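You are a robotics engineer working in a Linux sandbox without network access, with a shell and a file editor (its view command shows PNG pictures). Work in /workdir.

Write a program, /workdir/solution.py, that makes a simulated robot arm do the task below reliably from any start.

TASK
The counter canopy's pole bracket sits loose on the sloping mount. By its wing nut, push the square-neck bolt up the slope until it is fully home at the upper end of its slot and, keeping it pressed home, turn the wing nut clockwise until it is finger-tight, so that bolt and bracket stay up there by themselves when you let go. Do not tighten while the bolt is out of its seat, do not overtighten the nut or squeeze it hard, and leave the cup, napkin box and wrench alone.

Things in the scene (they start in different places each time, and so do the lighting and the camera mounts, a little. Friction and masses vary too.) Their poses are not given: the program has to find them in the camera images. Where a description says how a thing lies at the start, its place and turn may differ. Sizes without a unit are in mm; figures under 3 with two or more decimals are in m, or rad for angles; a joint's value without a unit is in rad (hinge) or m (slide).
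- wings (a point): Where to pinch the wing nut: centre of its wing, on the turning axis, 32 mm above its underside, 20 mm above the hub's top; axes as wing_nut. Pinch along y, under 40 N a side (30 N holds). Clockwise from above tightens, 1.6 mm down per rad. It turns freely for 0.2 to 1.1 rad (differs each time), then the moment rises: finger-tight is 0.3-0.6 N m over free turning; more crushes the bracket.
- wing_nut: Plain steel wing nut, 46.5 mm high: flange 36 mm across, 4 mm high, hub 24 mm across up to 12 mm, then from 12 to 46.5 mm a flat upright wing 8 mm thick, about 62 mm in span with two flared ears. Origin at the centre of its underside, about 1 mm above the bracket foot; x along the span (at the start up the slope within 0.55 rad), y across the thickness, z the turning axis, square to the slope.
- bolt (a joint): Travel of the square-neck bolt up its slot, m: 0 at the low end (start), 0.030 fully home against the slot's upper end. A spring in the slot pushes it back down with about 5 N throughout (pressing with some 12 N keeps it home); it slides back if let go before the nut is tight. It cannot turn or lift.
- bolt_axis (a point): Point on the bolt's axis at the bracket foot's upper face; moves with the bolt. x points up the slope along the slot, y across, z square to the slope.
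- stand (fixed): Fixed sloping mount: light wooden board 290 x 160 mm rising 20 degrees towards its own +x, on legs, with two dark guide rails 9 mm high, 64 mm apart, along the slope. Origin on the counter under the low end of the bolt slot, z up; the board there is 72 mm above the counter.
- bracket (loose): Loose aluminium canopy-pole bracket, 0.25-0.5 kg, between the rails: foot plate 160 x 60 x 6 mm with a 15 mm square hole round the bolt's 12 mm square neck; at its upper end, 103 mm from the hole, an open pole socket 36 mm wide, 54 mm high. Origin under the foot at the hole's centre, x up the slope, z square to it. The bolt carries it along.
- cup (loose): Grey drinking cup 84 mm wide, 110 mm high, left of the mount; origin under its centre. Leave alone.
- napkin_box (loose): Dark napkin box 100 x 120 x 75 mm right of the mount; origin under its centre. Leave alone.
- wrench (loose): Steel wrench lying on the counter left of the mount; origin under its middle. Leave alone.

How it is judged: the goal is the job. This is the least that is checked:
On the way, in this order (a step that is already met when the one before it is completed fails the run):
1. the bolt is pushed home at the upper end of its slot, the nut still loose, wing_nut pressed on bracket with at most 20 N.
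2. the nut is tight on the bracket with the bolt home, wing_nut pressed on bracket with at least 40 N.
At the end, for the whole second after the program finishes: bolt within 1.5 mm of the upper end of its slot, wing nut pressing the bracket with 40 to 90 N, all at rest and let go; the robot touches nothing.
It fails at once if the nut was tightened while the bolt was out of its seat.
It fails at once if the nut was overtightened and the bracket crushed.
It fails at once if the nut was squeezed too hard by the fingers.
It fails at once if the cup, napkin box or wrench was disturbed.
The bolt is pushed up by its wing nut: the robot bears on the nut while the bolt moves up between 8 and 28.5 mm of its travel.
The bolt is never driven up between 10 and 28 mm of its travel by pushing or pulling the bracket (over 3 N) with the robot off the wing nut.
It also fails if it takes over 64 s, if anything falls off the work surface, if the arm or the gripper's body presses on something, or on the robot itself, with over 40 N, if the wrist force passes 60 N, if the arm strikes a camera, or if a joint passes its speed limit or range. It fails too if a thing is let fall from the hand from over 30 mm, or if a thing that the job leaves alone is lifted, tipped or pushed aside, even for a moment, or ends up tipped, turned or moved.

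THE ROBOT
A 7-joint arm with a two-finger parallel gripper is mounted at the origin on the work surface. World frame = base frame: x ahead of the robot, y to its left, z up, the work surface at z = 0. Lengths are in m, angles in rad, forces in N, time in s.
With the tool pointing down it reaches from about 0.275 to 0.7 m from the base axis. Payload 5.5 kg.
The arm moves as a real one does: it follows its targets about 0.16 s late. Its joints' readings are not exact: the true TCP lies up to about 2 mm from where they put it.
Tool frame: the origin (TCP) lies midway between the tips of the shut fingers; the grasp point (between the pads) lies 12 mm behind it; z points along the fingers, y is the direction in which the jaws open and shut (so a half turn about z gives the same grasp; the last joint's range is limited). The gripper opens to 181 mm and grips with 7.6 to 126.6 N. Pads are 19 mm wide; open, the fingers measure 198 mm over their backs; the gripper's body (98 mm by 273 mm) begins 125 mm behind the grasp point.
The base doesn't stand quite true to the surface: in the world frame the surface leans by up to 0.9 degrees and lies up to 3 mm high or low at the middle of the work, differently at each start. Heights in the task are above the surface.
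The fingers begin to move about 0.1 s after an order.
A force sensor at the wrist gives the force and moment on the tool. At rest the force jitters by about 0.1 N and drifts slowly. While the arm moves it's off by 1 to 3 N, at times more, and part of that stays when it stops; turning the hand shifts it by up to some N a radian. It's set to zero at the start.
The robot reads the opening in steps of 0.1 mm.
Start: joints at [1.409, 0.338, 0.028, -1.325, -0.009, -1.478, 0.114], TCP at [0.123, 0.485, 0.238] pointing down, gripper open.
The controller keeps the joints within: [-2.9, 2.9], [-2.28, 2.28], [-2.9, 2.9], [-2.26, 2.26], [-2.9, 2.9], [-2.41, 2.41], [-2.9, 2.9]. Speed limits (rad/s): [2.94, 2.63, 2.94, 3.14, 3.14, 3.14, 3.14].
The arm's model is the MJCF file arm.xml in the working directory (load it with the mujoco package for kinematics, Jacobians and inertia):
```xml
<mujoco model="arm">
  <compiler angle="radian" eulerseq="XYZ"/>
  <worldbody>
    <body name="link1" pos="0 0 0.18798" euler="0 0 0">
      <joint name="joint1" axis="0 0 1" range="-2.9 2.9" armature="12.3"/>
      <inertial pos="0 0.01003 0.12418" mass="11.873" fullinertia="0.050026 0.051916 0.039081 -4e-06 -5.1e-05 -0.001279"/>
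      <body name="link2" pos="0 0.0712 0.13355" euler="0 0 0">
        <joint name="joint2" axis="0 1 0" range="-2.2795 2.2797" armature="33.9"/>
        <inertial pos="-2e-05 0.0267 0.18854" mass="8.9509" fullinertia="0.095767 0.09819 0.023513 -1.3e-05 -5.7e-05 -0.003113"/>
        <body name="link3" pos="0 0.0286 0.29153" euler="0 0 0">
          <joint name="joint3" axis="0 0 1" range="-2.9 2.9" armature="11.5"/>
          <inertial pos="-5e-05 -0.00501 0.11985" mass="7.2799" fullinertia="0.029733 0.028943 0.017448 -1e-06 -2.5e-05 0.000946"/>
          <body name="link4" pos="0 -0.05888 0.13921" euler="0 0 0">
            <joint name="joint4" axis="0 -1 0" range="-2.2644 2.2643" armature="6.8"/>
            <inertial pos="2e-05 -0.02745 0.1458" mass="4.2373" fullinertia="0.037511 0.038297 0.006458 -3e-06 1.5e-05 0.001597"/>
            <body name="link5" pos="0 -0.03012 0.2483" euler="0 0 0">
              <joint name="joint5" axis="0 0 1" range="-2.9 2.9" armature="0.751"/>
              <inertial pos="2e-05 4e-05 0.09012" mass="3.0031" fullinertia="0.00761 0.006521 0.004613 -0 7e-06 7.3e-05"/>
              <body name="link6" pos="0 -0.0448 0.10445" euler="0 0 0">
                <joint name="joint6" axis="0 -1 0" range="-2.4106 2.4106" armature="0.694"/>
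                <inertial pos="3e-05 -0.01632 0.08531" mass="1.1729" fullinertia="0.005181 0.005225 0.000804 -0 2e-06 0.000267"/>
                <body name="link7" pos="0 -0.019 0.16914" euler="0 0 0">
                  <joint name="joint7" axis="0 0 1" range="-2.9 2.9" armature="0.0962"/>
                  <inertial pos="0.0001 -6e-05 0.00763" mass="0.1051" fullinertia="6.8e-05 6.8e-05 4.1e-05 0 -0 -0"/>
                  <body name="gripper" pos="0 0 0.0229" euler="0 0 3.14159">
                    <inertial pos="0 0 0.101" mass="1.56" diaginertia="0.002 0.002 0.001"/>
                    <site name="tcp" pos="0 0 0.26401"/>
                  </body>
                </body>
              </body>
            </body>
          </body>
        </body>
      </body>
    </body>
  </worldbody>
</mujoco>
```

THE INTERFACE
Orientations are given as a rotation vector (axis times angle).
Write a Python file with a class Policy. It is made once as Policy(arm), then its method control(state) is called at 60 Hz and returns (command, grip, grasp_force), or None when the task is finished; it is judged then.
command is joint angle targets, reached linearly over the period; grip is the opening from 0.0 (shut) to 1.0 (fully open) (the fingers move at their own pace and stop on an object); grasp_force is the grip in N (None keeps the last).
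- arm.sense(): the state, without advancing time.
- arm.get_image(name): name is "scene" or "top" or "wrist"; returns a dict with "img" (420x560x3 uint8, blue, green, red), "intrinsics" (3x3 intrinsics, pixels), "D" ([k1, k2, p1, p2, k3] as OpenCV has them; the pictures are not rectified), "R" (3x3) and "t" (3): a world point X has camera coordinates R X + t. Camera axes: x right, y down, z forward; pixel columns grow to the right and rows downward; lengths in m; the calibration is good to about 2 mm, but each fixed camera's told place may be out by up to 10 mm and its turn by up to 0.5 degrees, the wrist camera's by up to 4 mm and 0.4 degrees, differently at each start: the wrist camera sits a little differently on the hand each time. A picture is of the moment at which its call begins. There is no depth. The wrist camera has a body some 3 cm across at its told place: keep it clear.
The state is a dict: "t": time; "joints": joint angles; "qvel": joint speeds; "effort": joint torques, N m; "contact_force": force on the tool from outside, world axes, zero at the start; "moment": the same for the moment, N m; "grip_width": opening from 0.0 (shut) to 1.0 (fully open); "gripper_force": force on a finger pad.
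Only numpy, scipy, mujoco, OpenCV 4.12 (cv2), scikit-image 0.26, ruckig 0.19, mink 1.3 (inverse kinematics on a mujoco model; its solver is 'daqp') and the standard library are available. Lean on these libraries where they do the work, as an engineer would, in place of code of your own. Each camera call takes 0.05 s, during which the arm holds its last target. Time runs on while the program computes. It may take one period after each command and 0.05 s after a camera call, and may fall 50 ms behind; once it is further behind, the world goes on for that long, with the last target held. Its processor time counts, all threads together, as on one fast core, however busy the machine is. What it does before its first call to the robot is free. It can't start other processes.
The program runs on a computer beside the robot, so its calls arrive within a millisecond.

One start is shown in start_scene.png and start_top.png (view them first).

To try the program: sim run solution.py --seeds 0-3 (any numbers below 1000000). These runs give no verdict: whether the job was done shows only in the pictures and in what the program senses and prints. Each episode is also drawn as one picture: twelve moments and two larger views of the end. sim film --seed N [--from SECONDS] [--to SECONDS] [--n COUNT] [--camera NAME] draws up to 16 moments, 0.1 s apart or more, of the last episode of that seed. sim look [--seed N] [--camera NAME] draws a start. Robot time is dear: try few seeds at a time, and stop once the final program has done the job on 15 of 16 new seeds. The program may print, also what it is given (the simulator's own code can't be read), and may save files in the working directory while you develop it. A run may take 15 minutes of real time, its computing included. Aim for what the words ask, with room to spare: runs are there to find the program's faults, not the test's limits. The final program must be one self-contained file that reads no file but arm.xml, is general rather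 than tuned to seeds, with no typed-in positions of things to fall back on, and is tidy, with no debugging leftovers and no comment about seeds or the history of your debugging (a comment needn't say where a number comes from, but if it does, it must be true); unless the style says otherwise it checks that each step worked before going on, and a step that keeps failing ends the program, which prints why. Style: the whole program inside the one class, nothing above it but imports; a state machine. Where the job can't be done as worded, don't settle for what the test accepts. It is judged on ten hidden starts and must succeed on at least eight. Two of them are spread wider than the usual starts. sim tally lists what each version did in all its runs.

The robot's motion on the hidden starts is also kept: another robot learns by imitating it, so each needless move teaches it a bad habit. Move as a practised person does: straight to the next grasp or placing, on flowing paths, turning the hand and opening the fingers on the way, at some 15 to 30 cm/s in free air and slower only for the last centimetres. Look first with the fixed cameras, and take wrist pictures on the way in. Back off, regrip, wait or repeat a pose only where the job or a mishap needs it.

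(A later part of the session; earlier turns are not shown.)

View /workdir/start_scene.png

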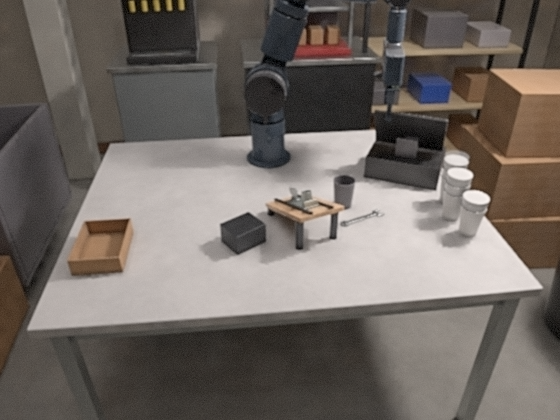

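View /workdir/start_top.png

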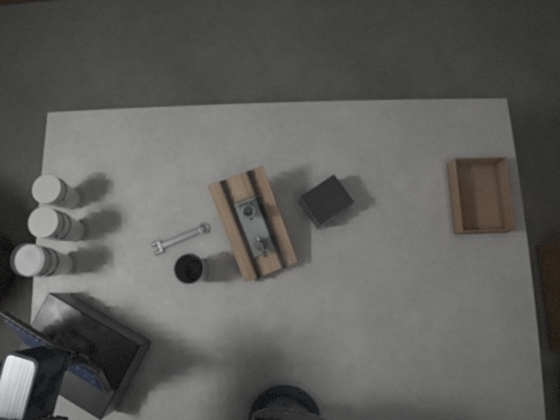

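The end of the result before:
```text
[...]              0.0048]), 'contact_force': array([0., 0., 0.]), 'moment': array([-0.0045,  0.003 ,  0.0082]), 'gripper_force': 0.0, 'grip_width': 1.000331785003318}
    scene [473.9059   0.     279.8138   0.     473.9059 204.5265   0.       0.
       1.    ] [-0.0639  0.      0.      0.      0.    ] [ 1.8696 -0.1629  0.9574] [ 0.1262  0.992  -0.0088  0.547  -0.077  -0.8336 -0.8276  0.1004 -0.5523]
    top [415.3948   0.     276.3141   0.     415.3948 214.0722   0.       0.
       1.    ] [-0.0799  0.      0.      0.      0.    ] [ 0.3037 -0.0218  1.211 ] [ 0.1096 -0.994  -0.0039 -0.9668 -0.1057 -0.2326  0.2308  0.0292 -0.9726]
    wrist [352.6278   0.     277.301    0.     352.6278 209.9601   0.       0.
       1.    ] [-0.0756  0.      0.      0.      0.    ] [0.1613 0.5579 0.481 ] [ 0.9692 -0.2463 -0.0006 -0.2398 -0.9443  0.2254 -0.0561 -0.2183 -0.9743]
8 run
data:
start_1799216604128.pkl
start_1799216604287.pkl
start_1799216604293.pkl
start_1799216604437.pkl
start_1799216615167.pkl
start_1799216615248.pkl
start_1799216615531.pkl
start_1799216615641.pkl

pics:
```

```bash
cd /workdir; cat > dev/m.py <<'E'
import pickle,glob,cv2,numpy as np
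fs=sorted(glob.glob('data/start_*'))
ds=[pickle.load(open(f,'rb')) for f in fs]
T=[cv2.resize(d['top']['img'][130:320,160:370],None,fx=2.2,fy=2.2,interpolation=cv2.INTER_CUBIC) for d in ds]
cv2.imwrite('pics/tops.png',np.vstack([np.hstack(T[:4]),np.hstack(T[4:8])]))
T=[cv2.resize(d['scene']['img'][150:280,220:380],None,fx=3,fy=3,interpolation=cv2.INTER_CUBIC) for d in ds]
cv2.imwrite('pics/scenes.png',np.vstack([np.hstack(T[:4]),np.hstack(T[4:8])]))
cv2.imwrite('pics/full.png',np.vstack([np.hstack([d[n]['img'] for n in('top','scene','wrist')]) for d in ds[:3]]))
E
python dev/m.py
```

View /workdir/pics/tops.png

View /workdir/pics/scenes.png

View /workdir/pics/full.png

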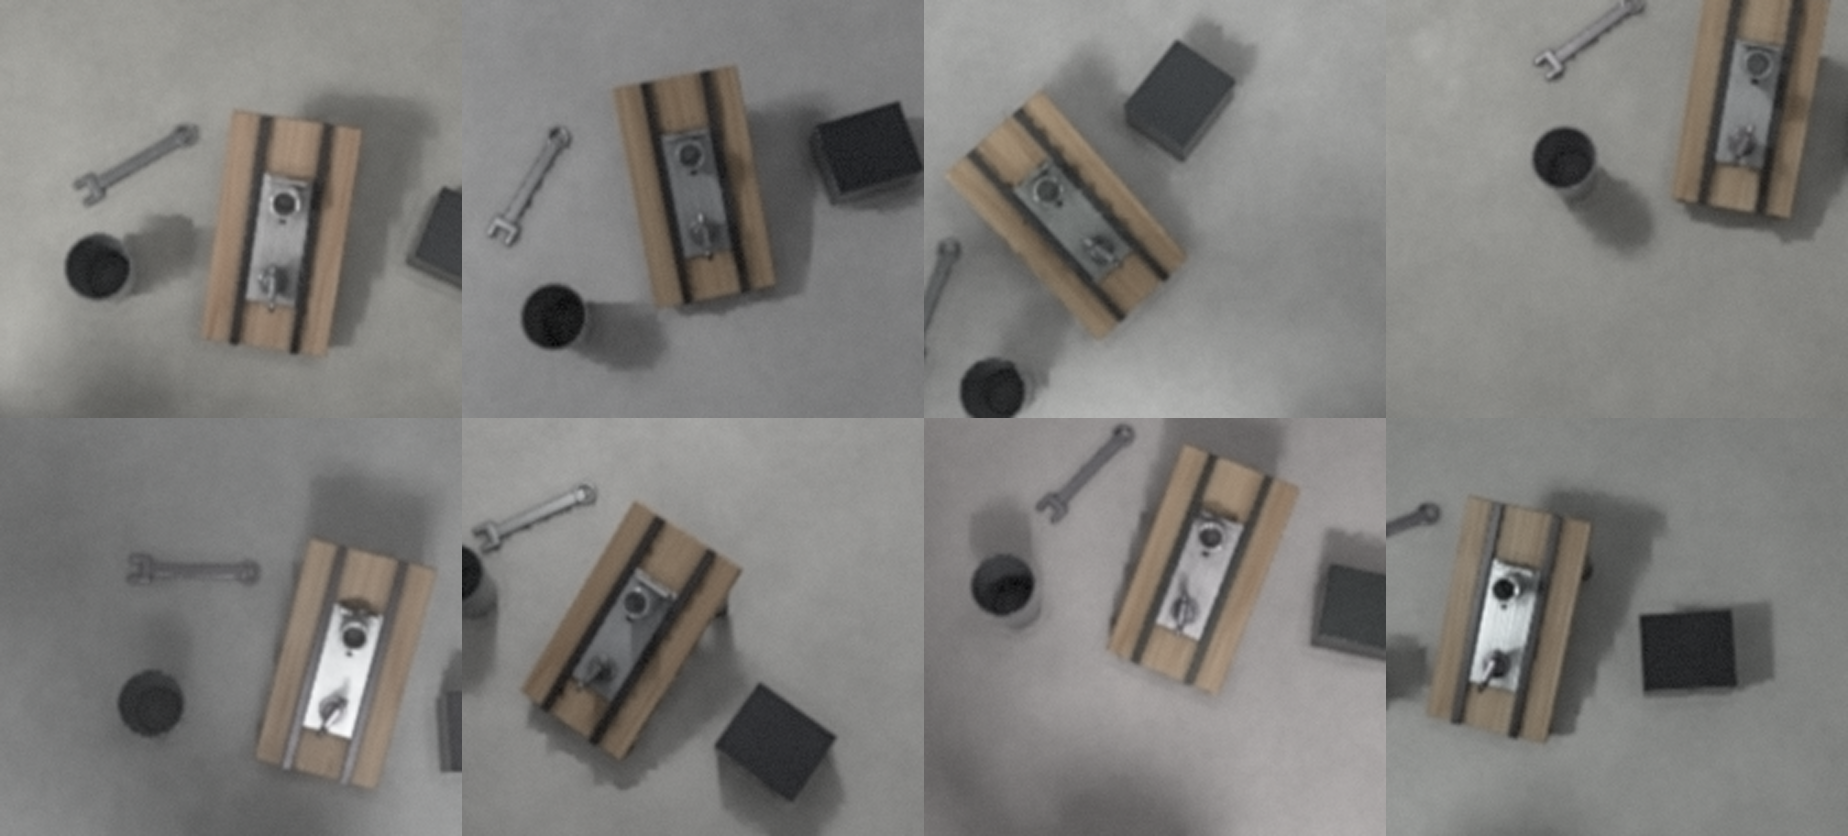

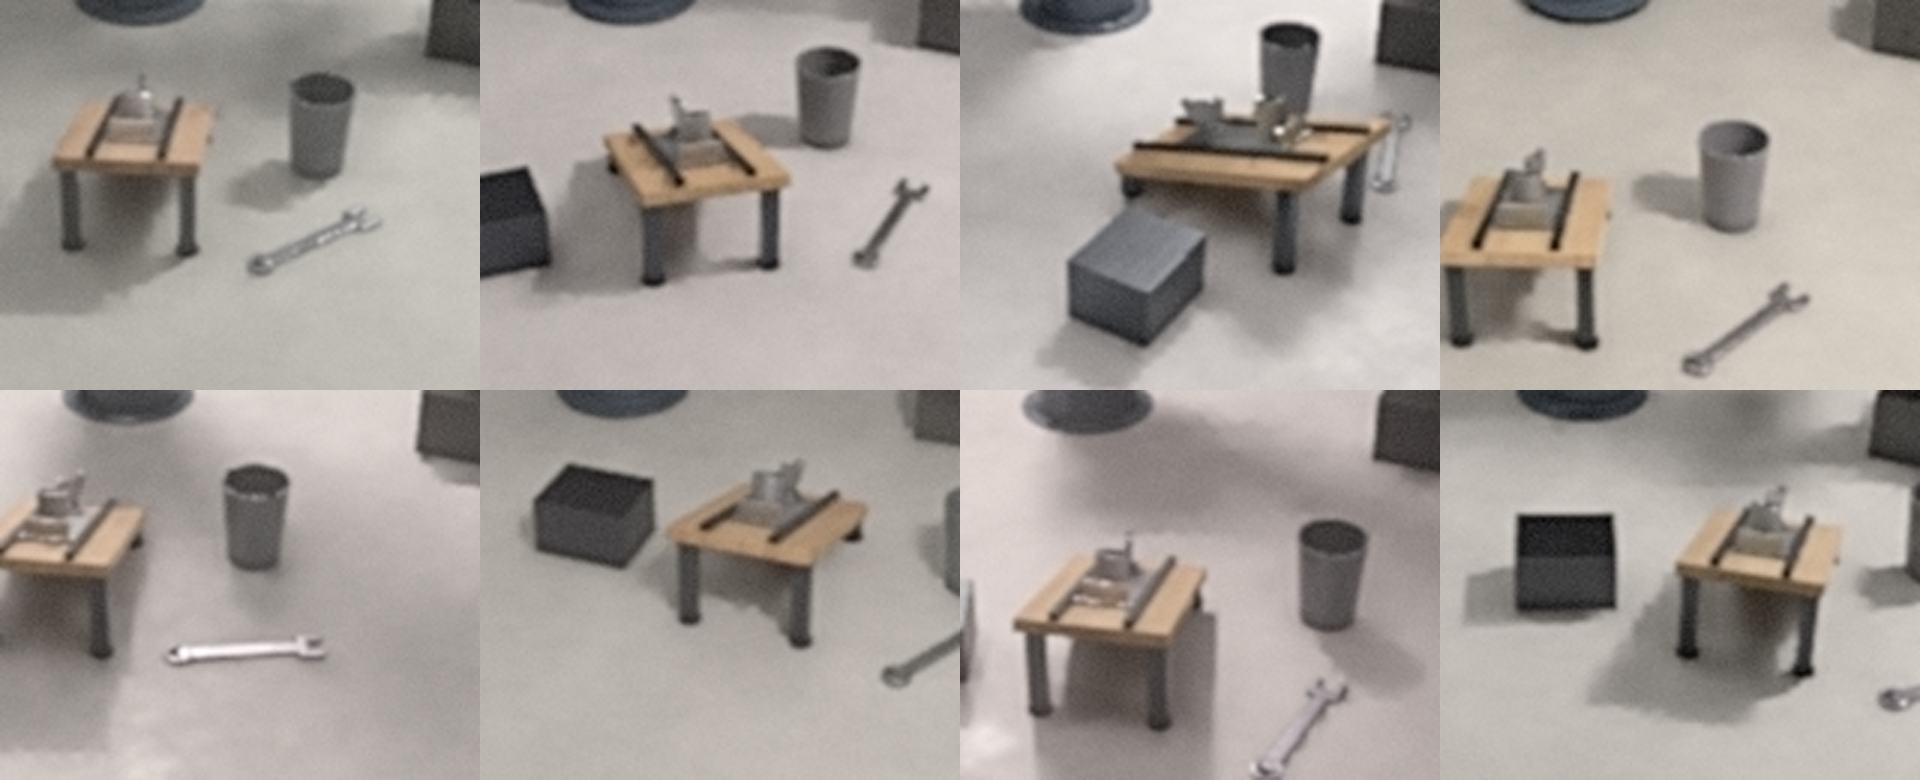

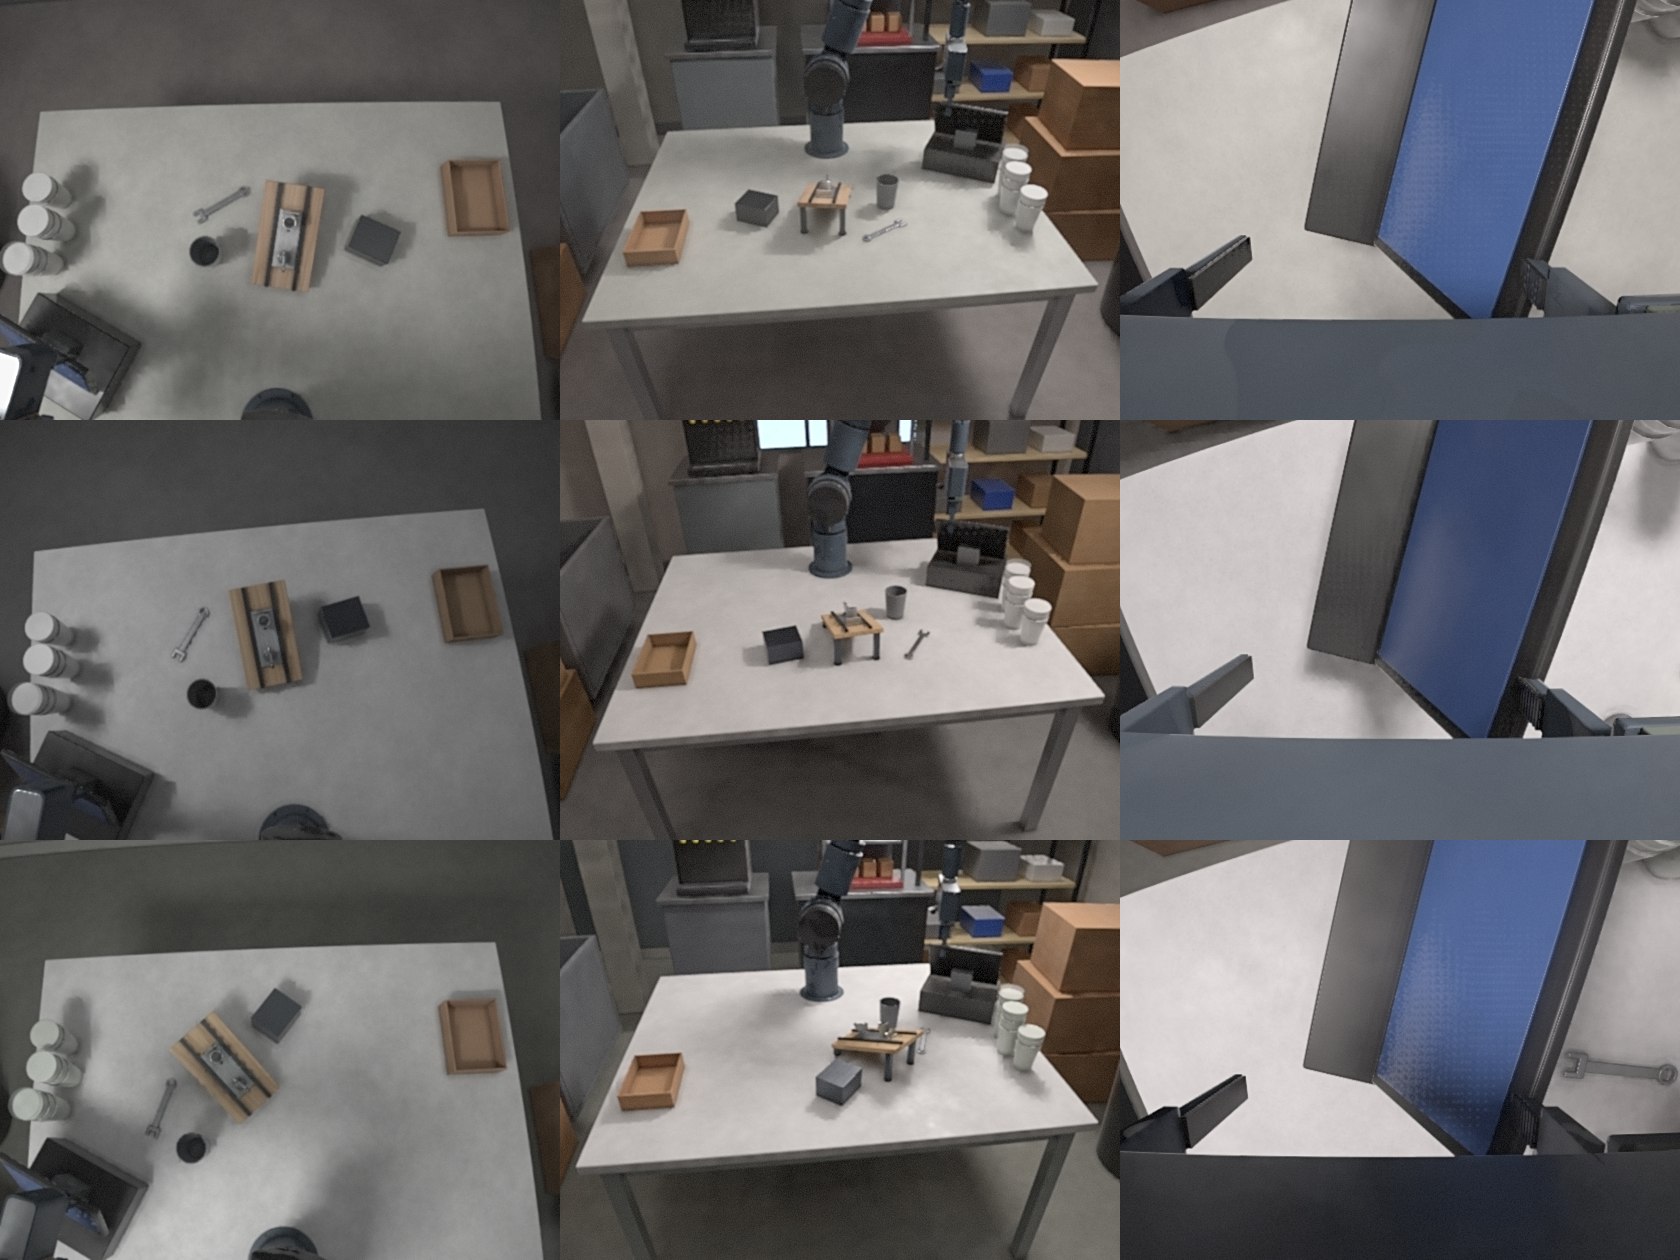

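```bash
cd /workdir; cat > dev/a.py <<'E'
import pickle,glob,cv2,numpy as np,mujoco
np.set_printoptions(precision=4,suppress=True)
ds=[pickle.load(open(f,'rb')) for f in sorted(glob.glob('data/start_*'))]
m=mujoco.MjModel.from_xml_path('arm.xml');d=mujoco.MjData(m)
d.qpos[:]=ds[0]['state']['joints'];mujoco.mj_forward(m,d)
p=d.site_xpos[0];R=d.site_xmat[0].reshape(3,3);print(p,R)
c=ds[0]['wrist'];print(R.T@(-c['R'].T@c['t']-p), R.T@c['R'].T)
def wood(im):
    f=cv2.GaussianBlur(im.astype(np.float32),(0,0),0.7)
    return (f[...,2]-f[...,0])/(f[...,2]+f[...,0]+20)
cv2.imwrite('pics/w.png',np.vstack([np.hstack([np.clip(wood(x[n]['img'])*600+40,0,255) for x in ds[i:i+3]]) for i in (0,4) for n in('top','scene')]))
def ray(c,uv):
    x=cv2.undistortPoints(np.float64([[uv]]),c['intrinsics'],np.array(c['D']))[0,0]
    return -c['R'].T@c['t'],c['R'].T@np.r_[x,1]
def tri(rs):
    A=0;b=0
    for o,v in rs:
        v=v/np.linalg.norm(v);P=np.eye(3)-np.outer(v,v);A=A+P;b=b+P@o
    return np.linalg.solve(A,b)
print(tri([ray(ds[0]['scene'],(373,106)),ray(ds[0]['wrist'],(395,290))]))
for z in (.18,.2,.22):
  o,v=ray(ds[0]['scene'],(373,106));print(o+v*(z-o[2])/v[2])
  o,v=ray(ds[0]['top'],(73,358));print(o+v*(z-o[2])/v[2])
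E
python dev/a.py
```

View /workdir/pics/w.png

```text
[0.123  0.4843 0.2381] [[ 0.2462  0.9692 -0.0003]
 [ 0.9692 -0.2462 -0.001 ]
 [-0.001  -0.0001 -1.    ]]
[ 0.0805  0.019  -0.2431] [[-0.0001 -0.9745 -0.2244]
 [ 1.      0.     -0.0006]
 [ 0.0006 -0.2244  0.9745]]
[0.2009 0.4254 0.2827]
[-0.0732  0.4955  0.18  ]
[0.2135 0.4946 0.18  ]
[-0.025   0.4797  0.2   ]
[0.216  0.4847 0.2   ]
[0.0232 0.4639 0.22  ]
[0.2184 0.4748 0.22  ]
[ WARN:0@0.867] global loadsave.cpp:1063 imwrite_ Unsupported depth image for selected encoder is fallbacked to CV_8U.
```

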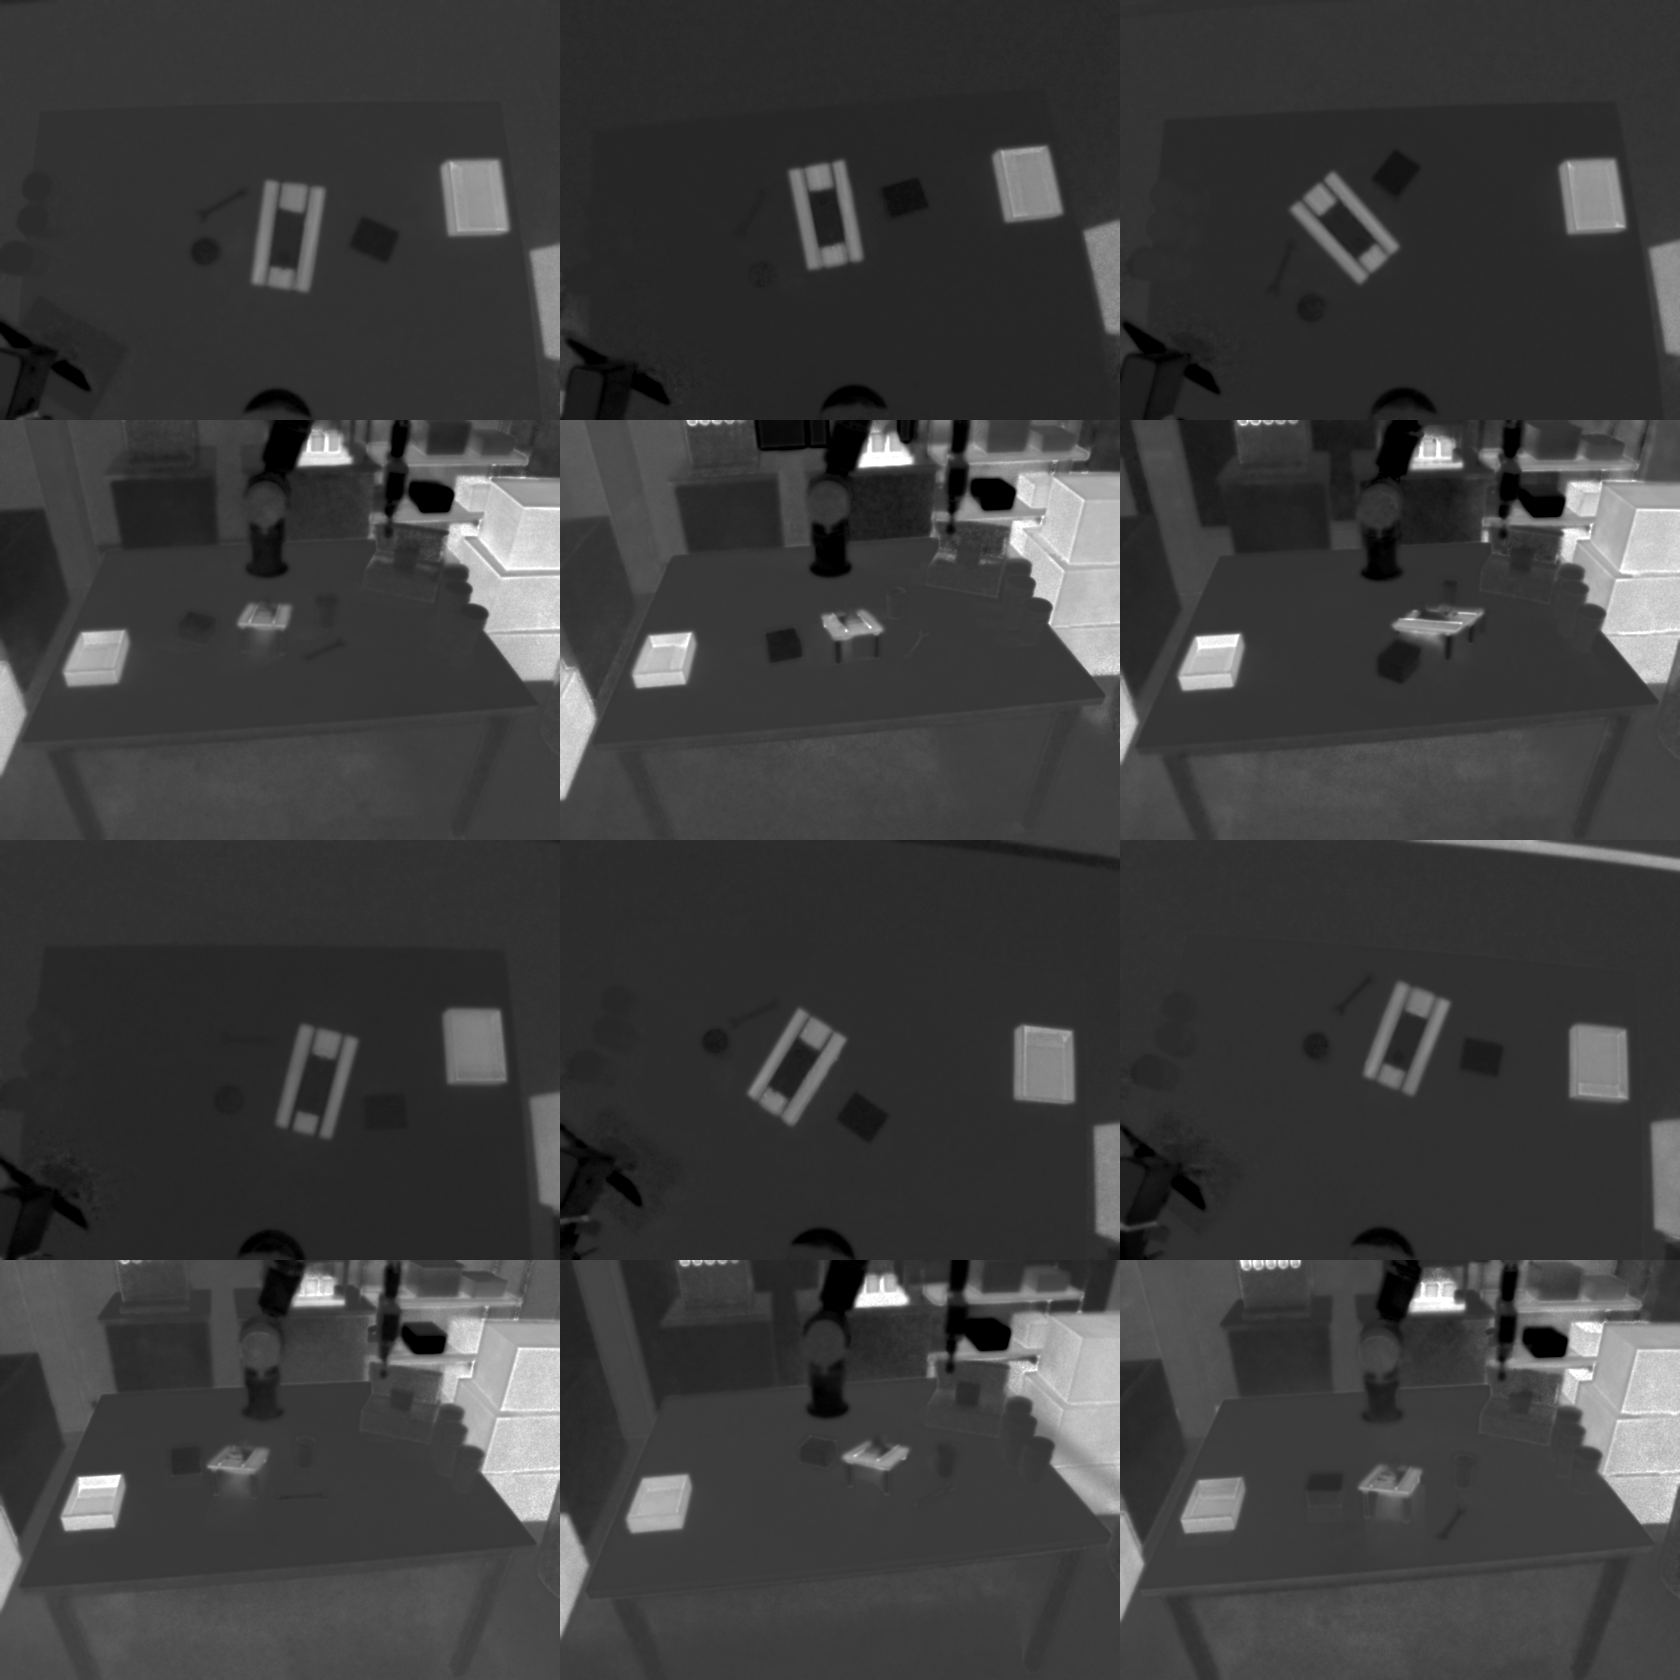

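```bash
cd /workdir; cat > dev/b.py <<'E'
import pickle,glob,cv2,numpy as np
ds=[pickle.load(open(f,'rb')) for f in sorted(glob.glob('data/start_*'))]
d=ds[0]
g=lambda im:(255*(im/255.)**.6).astype(np.uint8)
a=cv2.resize(g(d['top']['img'][280:420,0:160]),None,fx=5,fy=5,interpolation=cv2.INTER_CUBIC)
b=cv2.resize(g(d['scene']['img'][50:190,330:490]),None,fx=5,fy=5,interpolation=cv2.INTER_CUBIC)
cv2.imwrite('pics/w.png',np.hstack([a,b]))
E
python dev/b.py
```

View /workdir/pics/w.png

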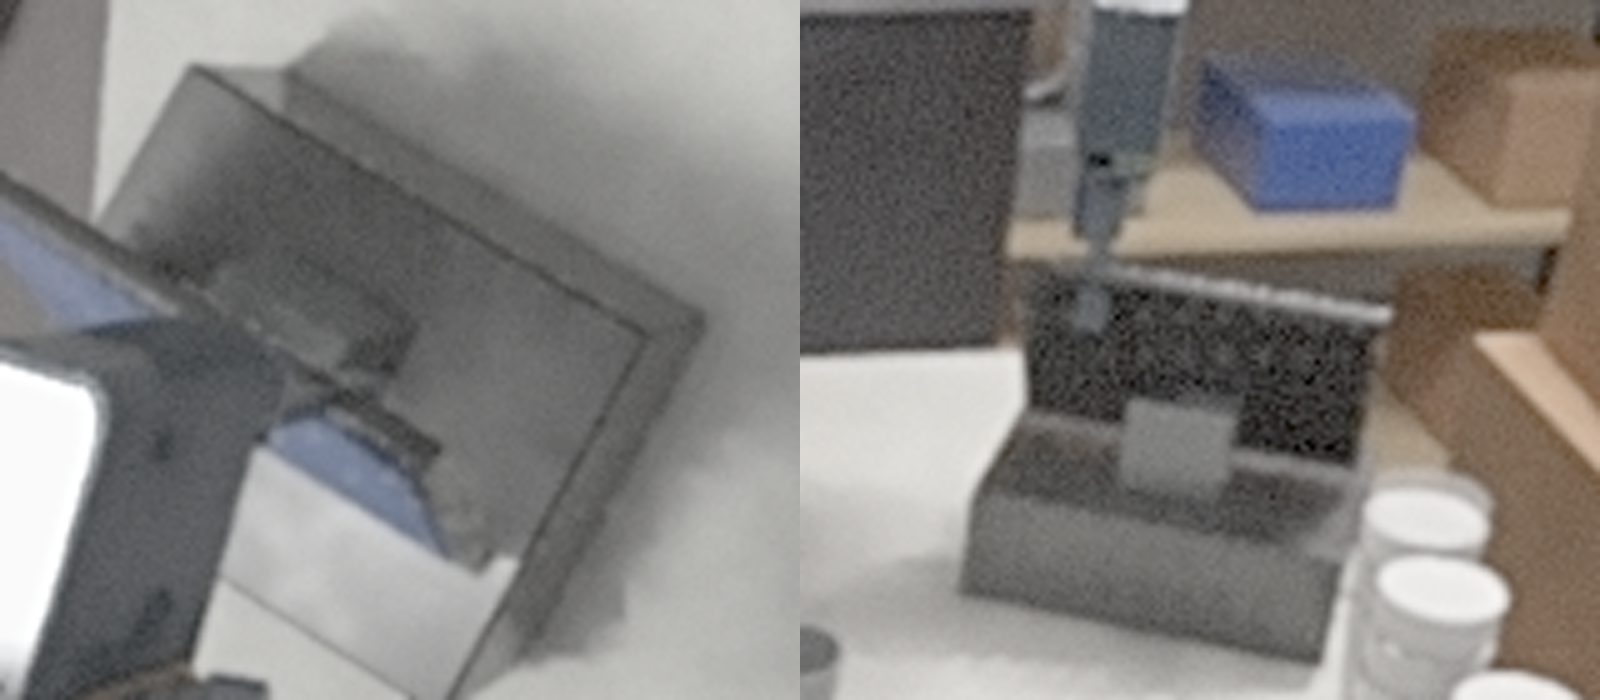

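```bash
cd /workdir; cat >> dev/a.py <<'E'
print('--')
d=ds[0]
print('top near corner',tri([ray(d['scene'],(376,102)),ray(d['top'],(86,369))]))
print('base corner',tri([ray(d['scene'],(366,148)),ray(d['top'],(129,347))]))
print('base corner2',tri([ray(d['scene'],(437,160)),ray(d['top'],(38,293))]))
for z in (.24,.26,.28,.3):
  print(z)
  for n,uv in (('scene',(376,102)),('scene',(447,112)),('top',(86,369)),('top',(0,316)),('wrist',(395,290)),('wrist',(490,0)),('scene',(388,116)),('wrist',(405,262)),('wrist',(128,240))):
    o,v=ray(d[n],uv);print('  ',n,uv,o+v*(z-o[2])/v[2])
E
python dev/a.py 2>/dev/null| sed -n '/--/,$p'
```

```text
--
top near corner [0.2072 0.4073 0.3102]
base corner [0.2348 0.381  0.1274]
base corner2 [0.3745 0.6248 0.14  ]
0.24
   scene (376, 102) [0.0283 0.4732 0.24  ]
   scene (447, 112) [0.149  0.7419 0.24  ]
   top (86, 369) [0.1964 0.4327 0.24  ]
   top (0, 316) [0.3168 0.6538 0.24  ]
   wrist (395, 290) [0.2178 0.4224 0.24  ]
   wrist (490, 0) [0.3164 0.6059 0.24  ]
   scene (388, 116) [0.1773 0.4808 0.24  ]
   wrist (405, 262) [0.2287 0.4427 0.24  ]
   wrist (128, 240) [0.0367 0.5089 0.24  ]
0.26
   scene (376, 102) [0.0777 0.4567 0.26  ]
   scene (447, 112) [0.1951 0.7183 0.26  ]
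   top (86, 369) [0.1993 0.4234 0.26  ]
   top (0, 316) [0.3172 0.64   0.26  ]
   wrist (395, 290) [0.2131 0.4337 0.26  ]
   wrist (490, 0) [0.3035 0.6019 0.26  ]
   scene (388, 116) [0.2227 0.4641 0.26  ]
   wrist (405, 262) [0.2231 0.4523 0.26  ]
   wrist (128, 240) [0.0471 0.513  0.26  ]
0.28
   scene (376, 102) [0.127  0.4403 0.28  ]
   scene (447, 112) [0.2413 0.6946 0.28  ]
   top (86, 369) [0.2023 0.4141 0.28  ]
   top (0, 316) [0.3177 0.6261 0.28  ]
   wrist (395, 290) [0.2084 0.4449 0.28  ]
   wrist (490, 0) [0.2906 0.598  0.28  ]
   scene (388, 116) [0.2681 0.4475 0.28  ]
   wrist (405, 262) [0.2175 0.4619 0.28  ]
   wrist (128, 240) [0.0574 0.517  0.28  ]
0.3
   scene (376, 102) [0.1764 0.4238 0.3   ]
   scene (447, 112) [0.2875 0.671  0.3   ]
   top (86, 369) [0.2052 0.4048 0.3   ]
   top (0, 316) [0.3182 0.6123 0.3   ]
   wrist (395, 290) [0.2038 0.4562 0.3   ]
   wrist (490, 0) [0.2778 0.594  0.3   ]
   scene (388, 116) [0.3135 0.4308 0.3   ]
   wrist (405, 262) [0.2119 0.4714 0.3   ]
   wrist (128, 240) [0.0677 0.5211 0.3   ]
```

```bash
cd /workdir; cat > dev/c.py <<'E'
import pickle,glob,cv2,numpy as np,time
from scipy.optimize import least_squares
from scipy.spatial.transform import Rotation as Rot
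np.set_printoptions(precision=4,suppress=True)
ds=[pickle.load(open(f,'rb')) for f in sorted(glob.glob('data/start_*'))]
S=np.radians(20)
def proj(c,X): return cv2.projectPoints(np.float64(X),cv2.Rodrigues(c['R'])[0],c['t'],c['intrinsics'],np.array(c['D']))[0][:,0]
def frame(p): return Rot.from_euler('ZY',[p[2],-S]).as_matrix(),np.array([p[0],p[1],.072])
s0=-.075
C=np.array([[s0,-.08,0],[s0+.29,-.08,0],[s0+.29,.08,0],[s0,.08,0]])
out=[]
for d in ds:
    c=d['top'];f=cv2.GaussianBlur(c['img'].astype(np.float32),(0,0),0.7)
    w=(f[...,2]-f[...,0])/(f[...,2]+f[...,0]+20);w-=np.median(w)
    m=cv2.morphologyEx((w>.1).astype(np.uint8),cv2.MORPH_CLOSE,np.ones((7,7)))
    for k in cv2.findContours(m,cv2.RETR_EXTERNAL,cv2.CHAIN_APPROX_NONE)[0]:
        if cv2.contourArea(k)<1500: continue
        q=cv2.boxPoints(cv2.minAreaRect(k))
        x=cv2.undistortPoints(q[:,None],c['intrinsics'],np.array(c['D']))[:,0]
        v=np.c_[x,np.ones(4)]@c['R'];o=-c['R'].T@c['t'];P=o+v*((.1-o[2])/v[:,2:])
        best=None
        for order in (P,P[::-1]):
          for r in range(4):
            Q=np.roll(order,r,0);qq=proj(c,Q);e=Q[1]-Q[0]
            res=least_squares(lambda p:(proj(c,C@frame(p)[0].T+frame(p)[1])-qq).ravel(),[*Q.mean(0)[:2],np.arctan2(e[1],e[0])])
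            if np.cos(res.x[2])>0 and (best is None or res.cost<best.cost):best=res
        print(best.cost,best.x)
        if best.cost<40:
            R,t=frame(best.x);gx,gy=np.meshgrid(np.arange(.24,-.1,-.0005),np.arange(.1,-.1,-.0005),indexing='ij')
            uv=proj(c,np.c_[gx.ravel(),gy.ravel(),gx.ravel()*0+.006]@R.T+t).astype(np.float32).reshape(*gx.shape,2)
            im=cv2.remap(c['img'],uv,None,cv2.INTER_CUBIC);cv2.drawMarker(im,(200,480),(0,0,255));out.append(im)
cv2.imwrite('pics/w.png',np.vstack([np.hstack(out[:4]),np.hstack(out[4:8])]))
E
python dev/c.py
```

View /workdir/pics/w.png

```text
437.3633333962413 [ 0.2427 -0.7407  0.0642]
325.6942566550888 [ 0.5407 -0.581   0.1483]
248.8885380443946 [ 0.2524 -0.7291 -0.0266]
3.445590860134038 [0.5136 0.0133 0.0962]
304.7916861365877 [ 0.5461 -0.5794  0.1523]
409.58262255838235 [ 0.2327 -0.7276  0.0505]
7.092534962264585 [0.4855 0.1057 0.7204]
311.4926638923576 [ 0.5304 -0.5633  0.1593]
550.5816875615856 [ 0.2418 -0.7562  0.1305]
338.8126829938558 [ 0.5376 -0.589   0.1424]
514.7686197162462 [ 0.2462 -0.7724  0.1151]
361.41353380632466 [ 0.5435 -0.5889  0.165 ]
589.8331020644849 [ 0.2312 -0.7634  0.1982]
335.9221429449478 [ 0.5364 -0.5799  0.1418]
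5.7518075937982625 [ 0.4603  0.1513 -0.4842]
559.9665056024359 [ 0.2146 -0.7736  0.1745]
356.04998306141283 [ 0.5299 -0.5793  0.1527]
18222.763152399366 [ 1.2891 -0.485   1.5413]
314.23728333692605 [ 0.2417 -0.7182 -0.0229]
340.2371013830824 [ 0.531 -0.575  0.145]
Traceback (most recent call last):
  File "/workdir/dev/c.py", line 32, in <module>
    cv2.imwrite('pics/w.png',np.vstack([np.hstack(out[:4]),np.hstack(out[4:8])]))
                                                           ~~~~~~~~~^^^^^^^^^^
ValueError: need at least one array to concatenate
```

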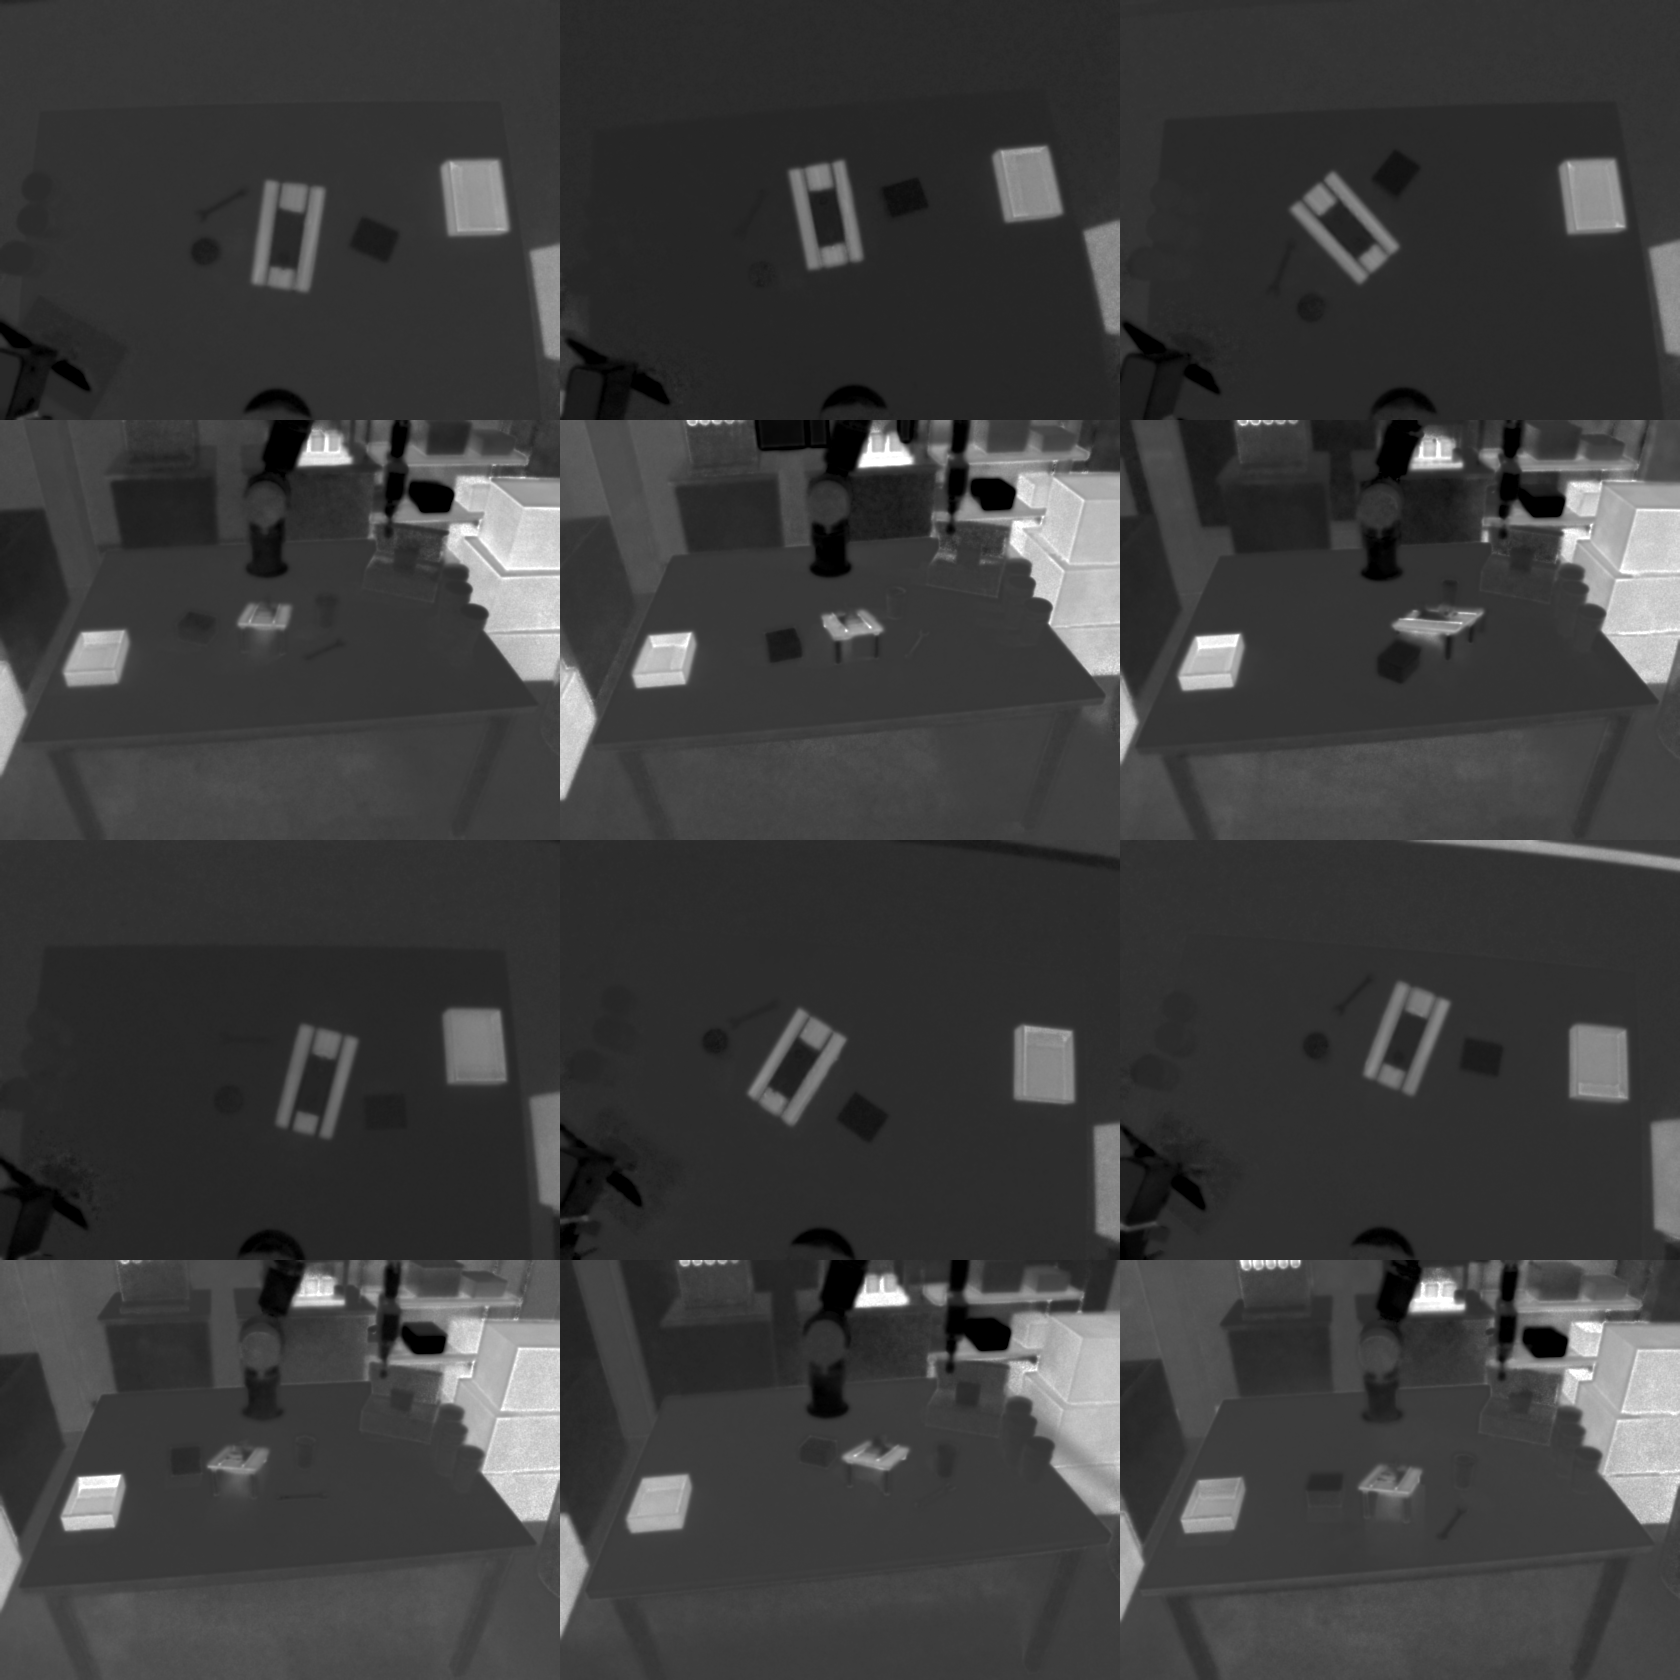

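```bash
cd /workdir; cat > dev/b.py <<'E'
import pickle,glob,cv2,numpy as np
ds=[pickle.load(open(f,'rb')) for f in sorted(glob.glob('data/start_*'))]
for d in ds:
    c=d['top'];f=cv2.GaussianBlur(c['img'].astype(np.float32),(0,0),0.7)
    w=(f[...,2]-f[...,0])/(f[...,2]+f[...,0]+20);md=np.median(w);w-=md
    m=cv2.morphologyEx((w>.1).astype(np.uint8),cv2.MORPH_CLOSE,np.ones((7,7)))
    print(md,np.percentile(w[150:300,200:350],[50,90,95,99]),[cv2.contourArea(k) for k in cv2.findContours(m,cv2.RETR_EXTERNAL,cv2.CHAIN_APPROX_NONE)[0]])
    m=cv2.morphologyEx((w>.1).astype(np.uint8),cv2.MORPH_CLOSE,np.ones((7,7),np.uint8))
    print([cv2.contourArea(k) for k in cv2.findContours(m,cv2.RETR_EXTERNAL,cv2.CHAIN_APPROX_NONE)[0]])
E
python dev/b.py
```

```text
0.017275617 [1.22246332e-04 1.06253367e-01 1.18906322e-01 1.32230865e-01] [2294.0, 1296.0, 1095.5, 4280.0]
[2294.0, 1296.0, 1095.5, 4280.0]
-0.0019537457 [-8.80514272e-05  1.28570899e-01  1.42105833e-01  1.52954788e-01] [2.0, 2569.0, 5285.5, 3975.5]
[2.0, 2569.0, 5285.5, 3975.5]
0.0034568112 [-0.00054326  0.10614754  0.13701307  0.1488291 ] [2315.0, 5280.0, 4087.0]
[2315.0, 5280.0, 4087.0]
0.012143426 [0.00120556 0.06818118 0.11216177 0.12979585] [1806.5, 4076.5, 1175.0, 1077.0]
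[1806.5, 4076.5, 1175.0, 1077.0]
-0.00016064718 [-0.00021862  0.09001582  0.10433131  0.11494768] [109.0, 2429.5, 231.5, 572.0, 314.0, 171.5, 3882.0]
[109.0, 2429.5, 231.5, 572.0, 314.0, 171.5, 3882.0]
0.0071501527 [0.00037039 0.11477114 0.13060144 0.13974332] [2512.5, 4192.0, 5252.5]
[2512.5, 4192.0, 5252.5]
0.013151148 [-0.00024064  0.10247378  0.12040522  0.13561327] [2781.0, 3898.0, 1252.0, 1094.0, 2258.5]
[2781.0, 3898.0, 1252.0, 1094.0, 2258.5]
0.0036171381 [-0.0005125   0.07326342  0.10175885  0.1154838 ] [0.0, 152.0, 2237.5, 244.5, 722.0, 199.5, 54.0, 4059.0]
[0.0, 152.0, 2237.5, 244.5, 722.0, 199.5, 54.0, 4059.0]
```

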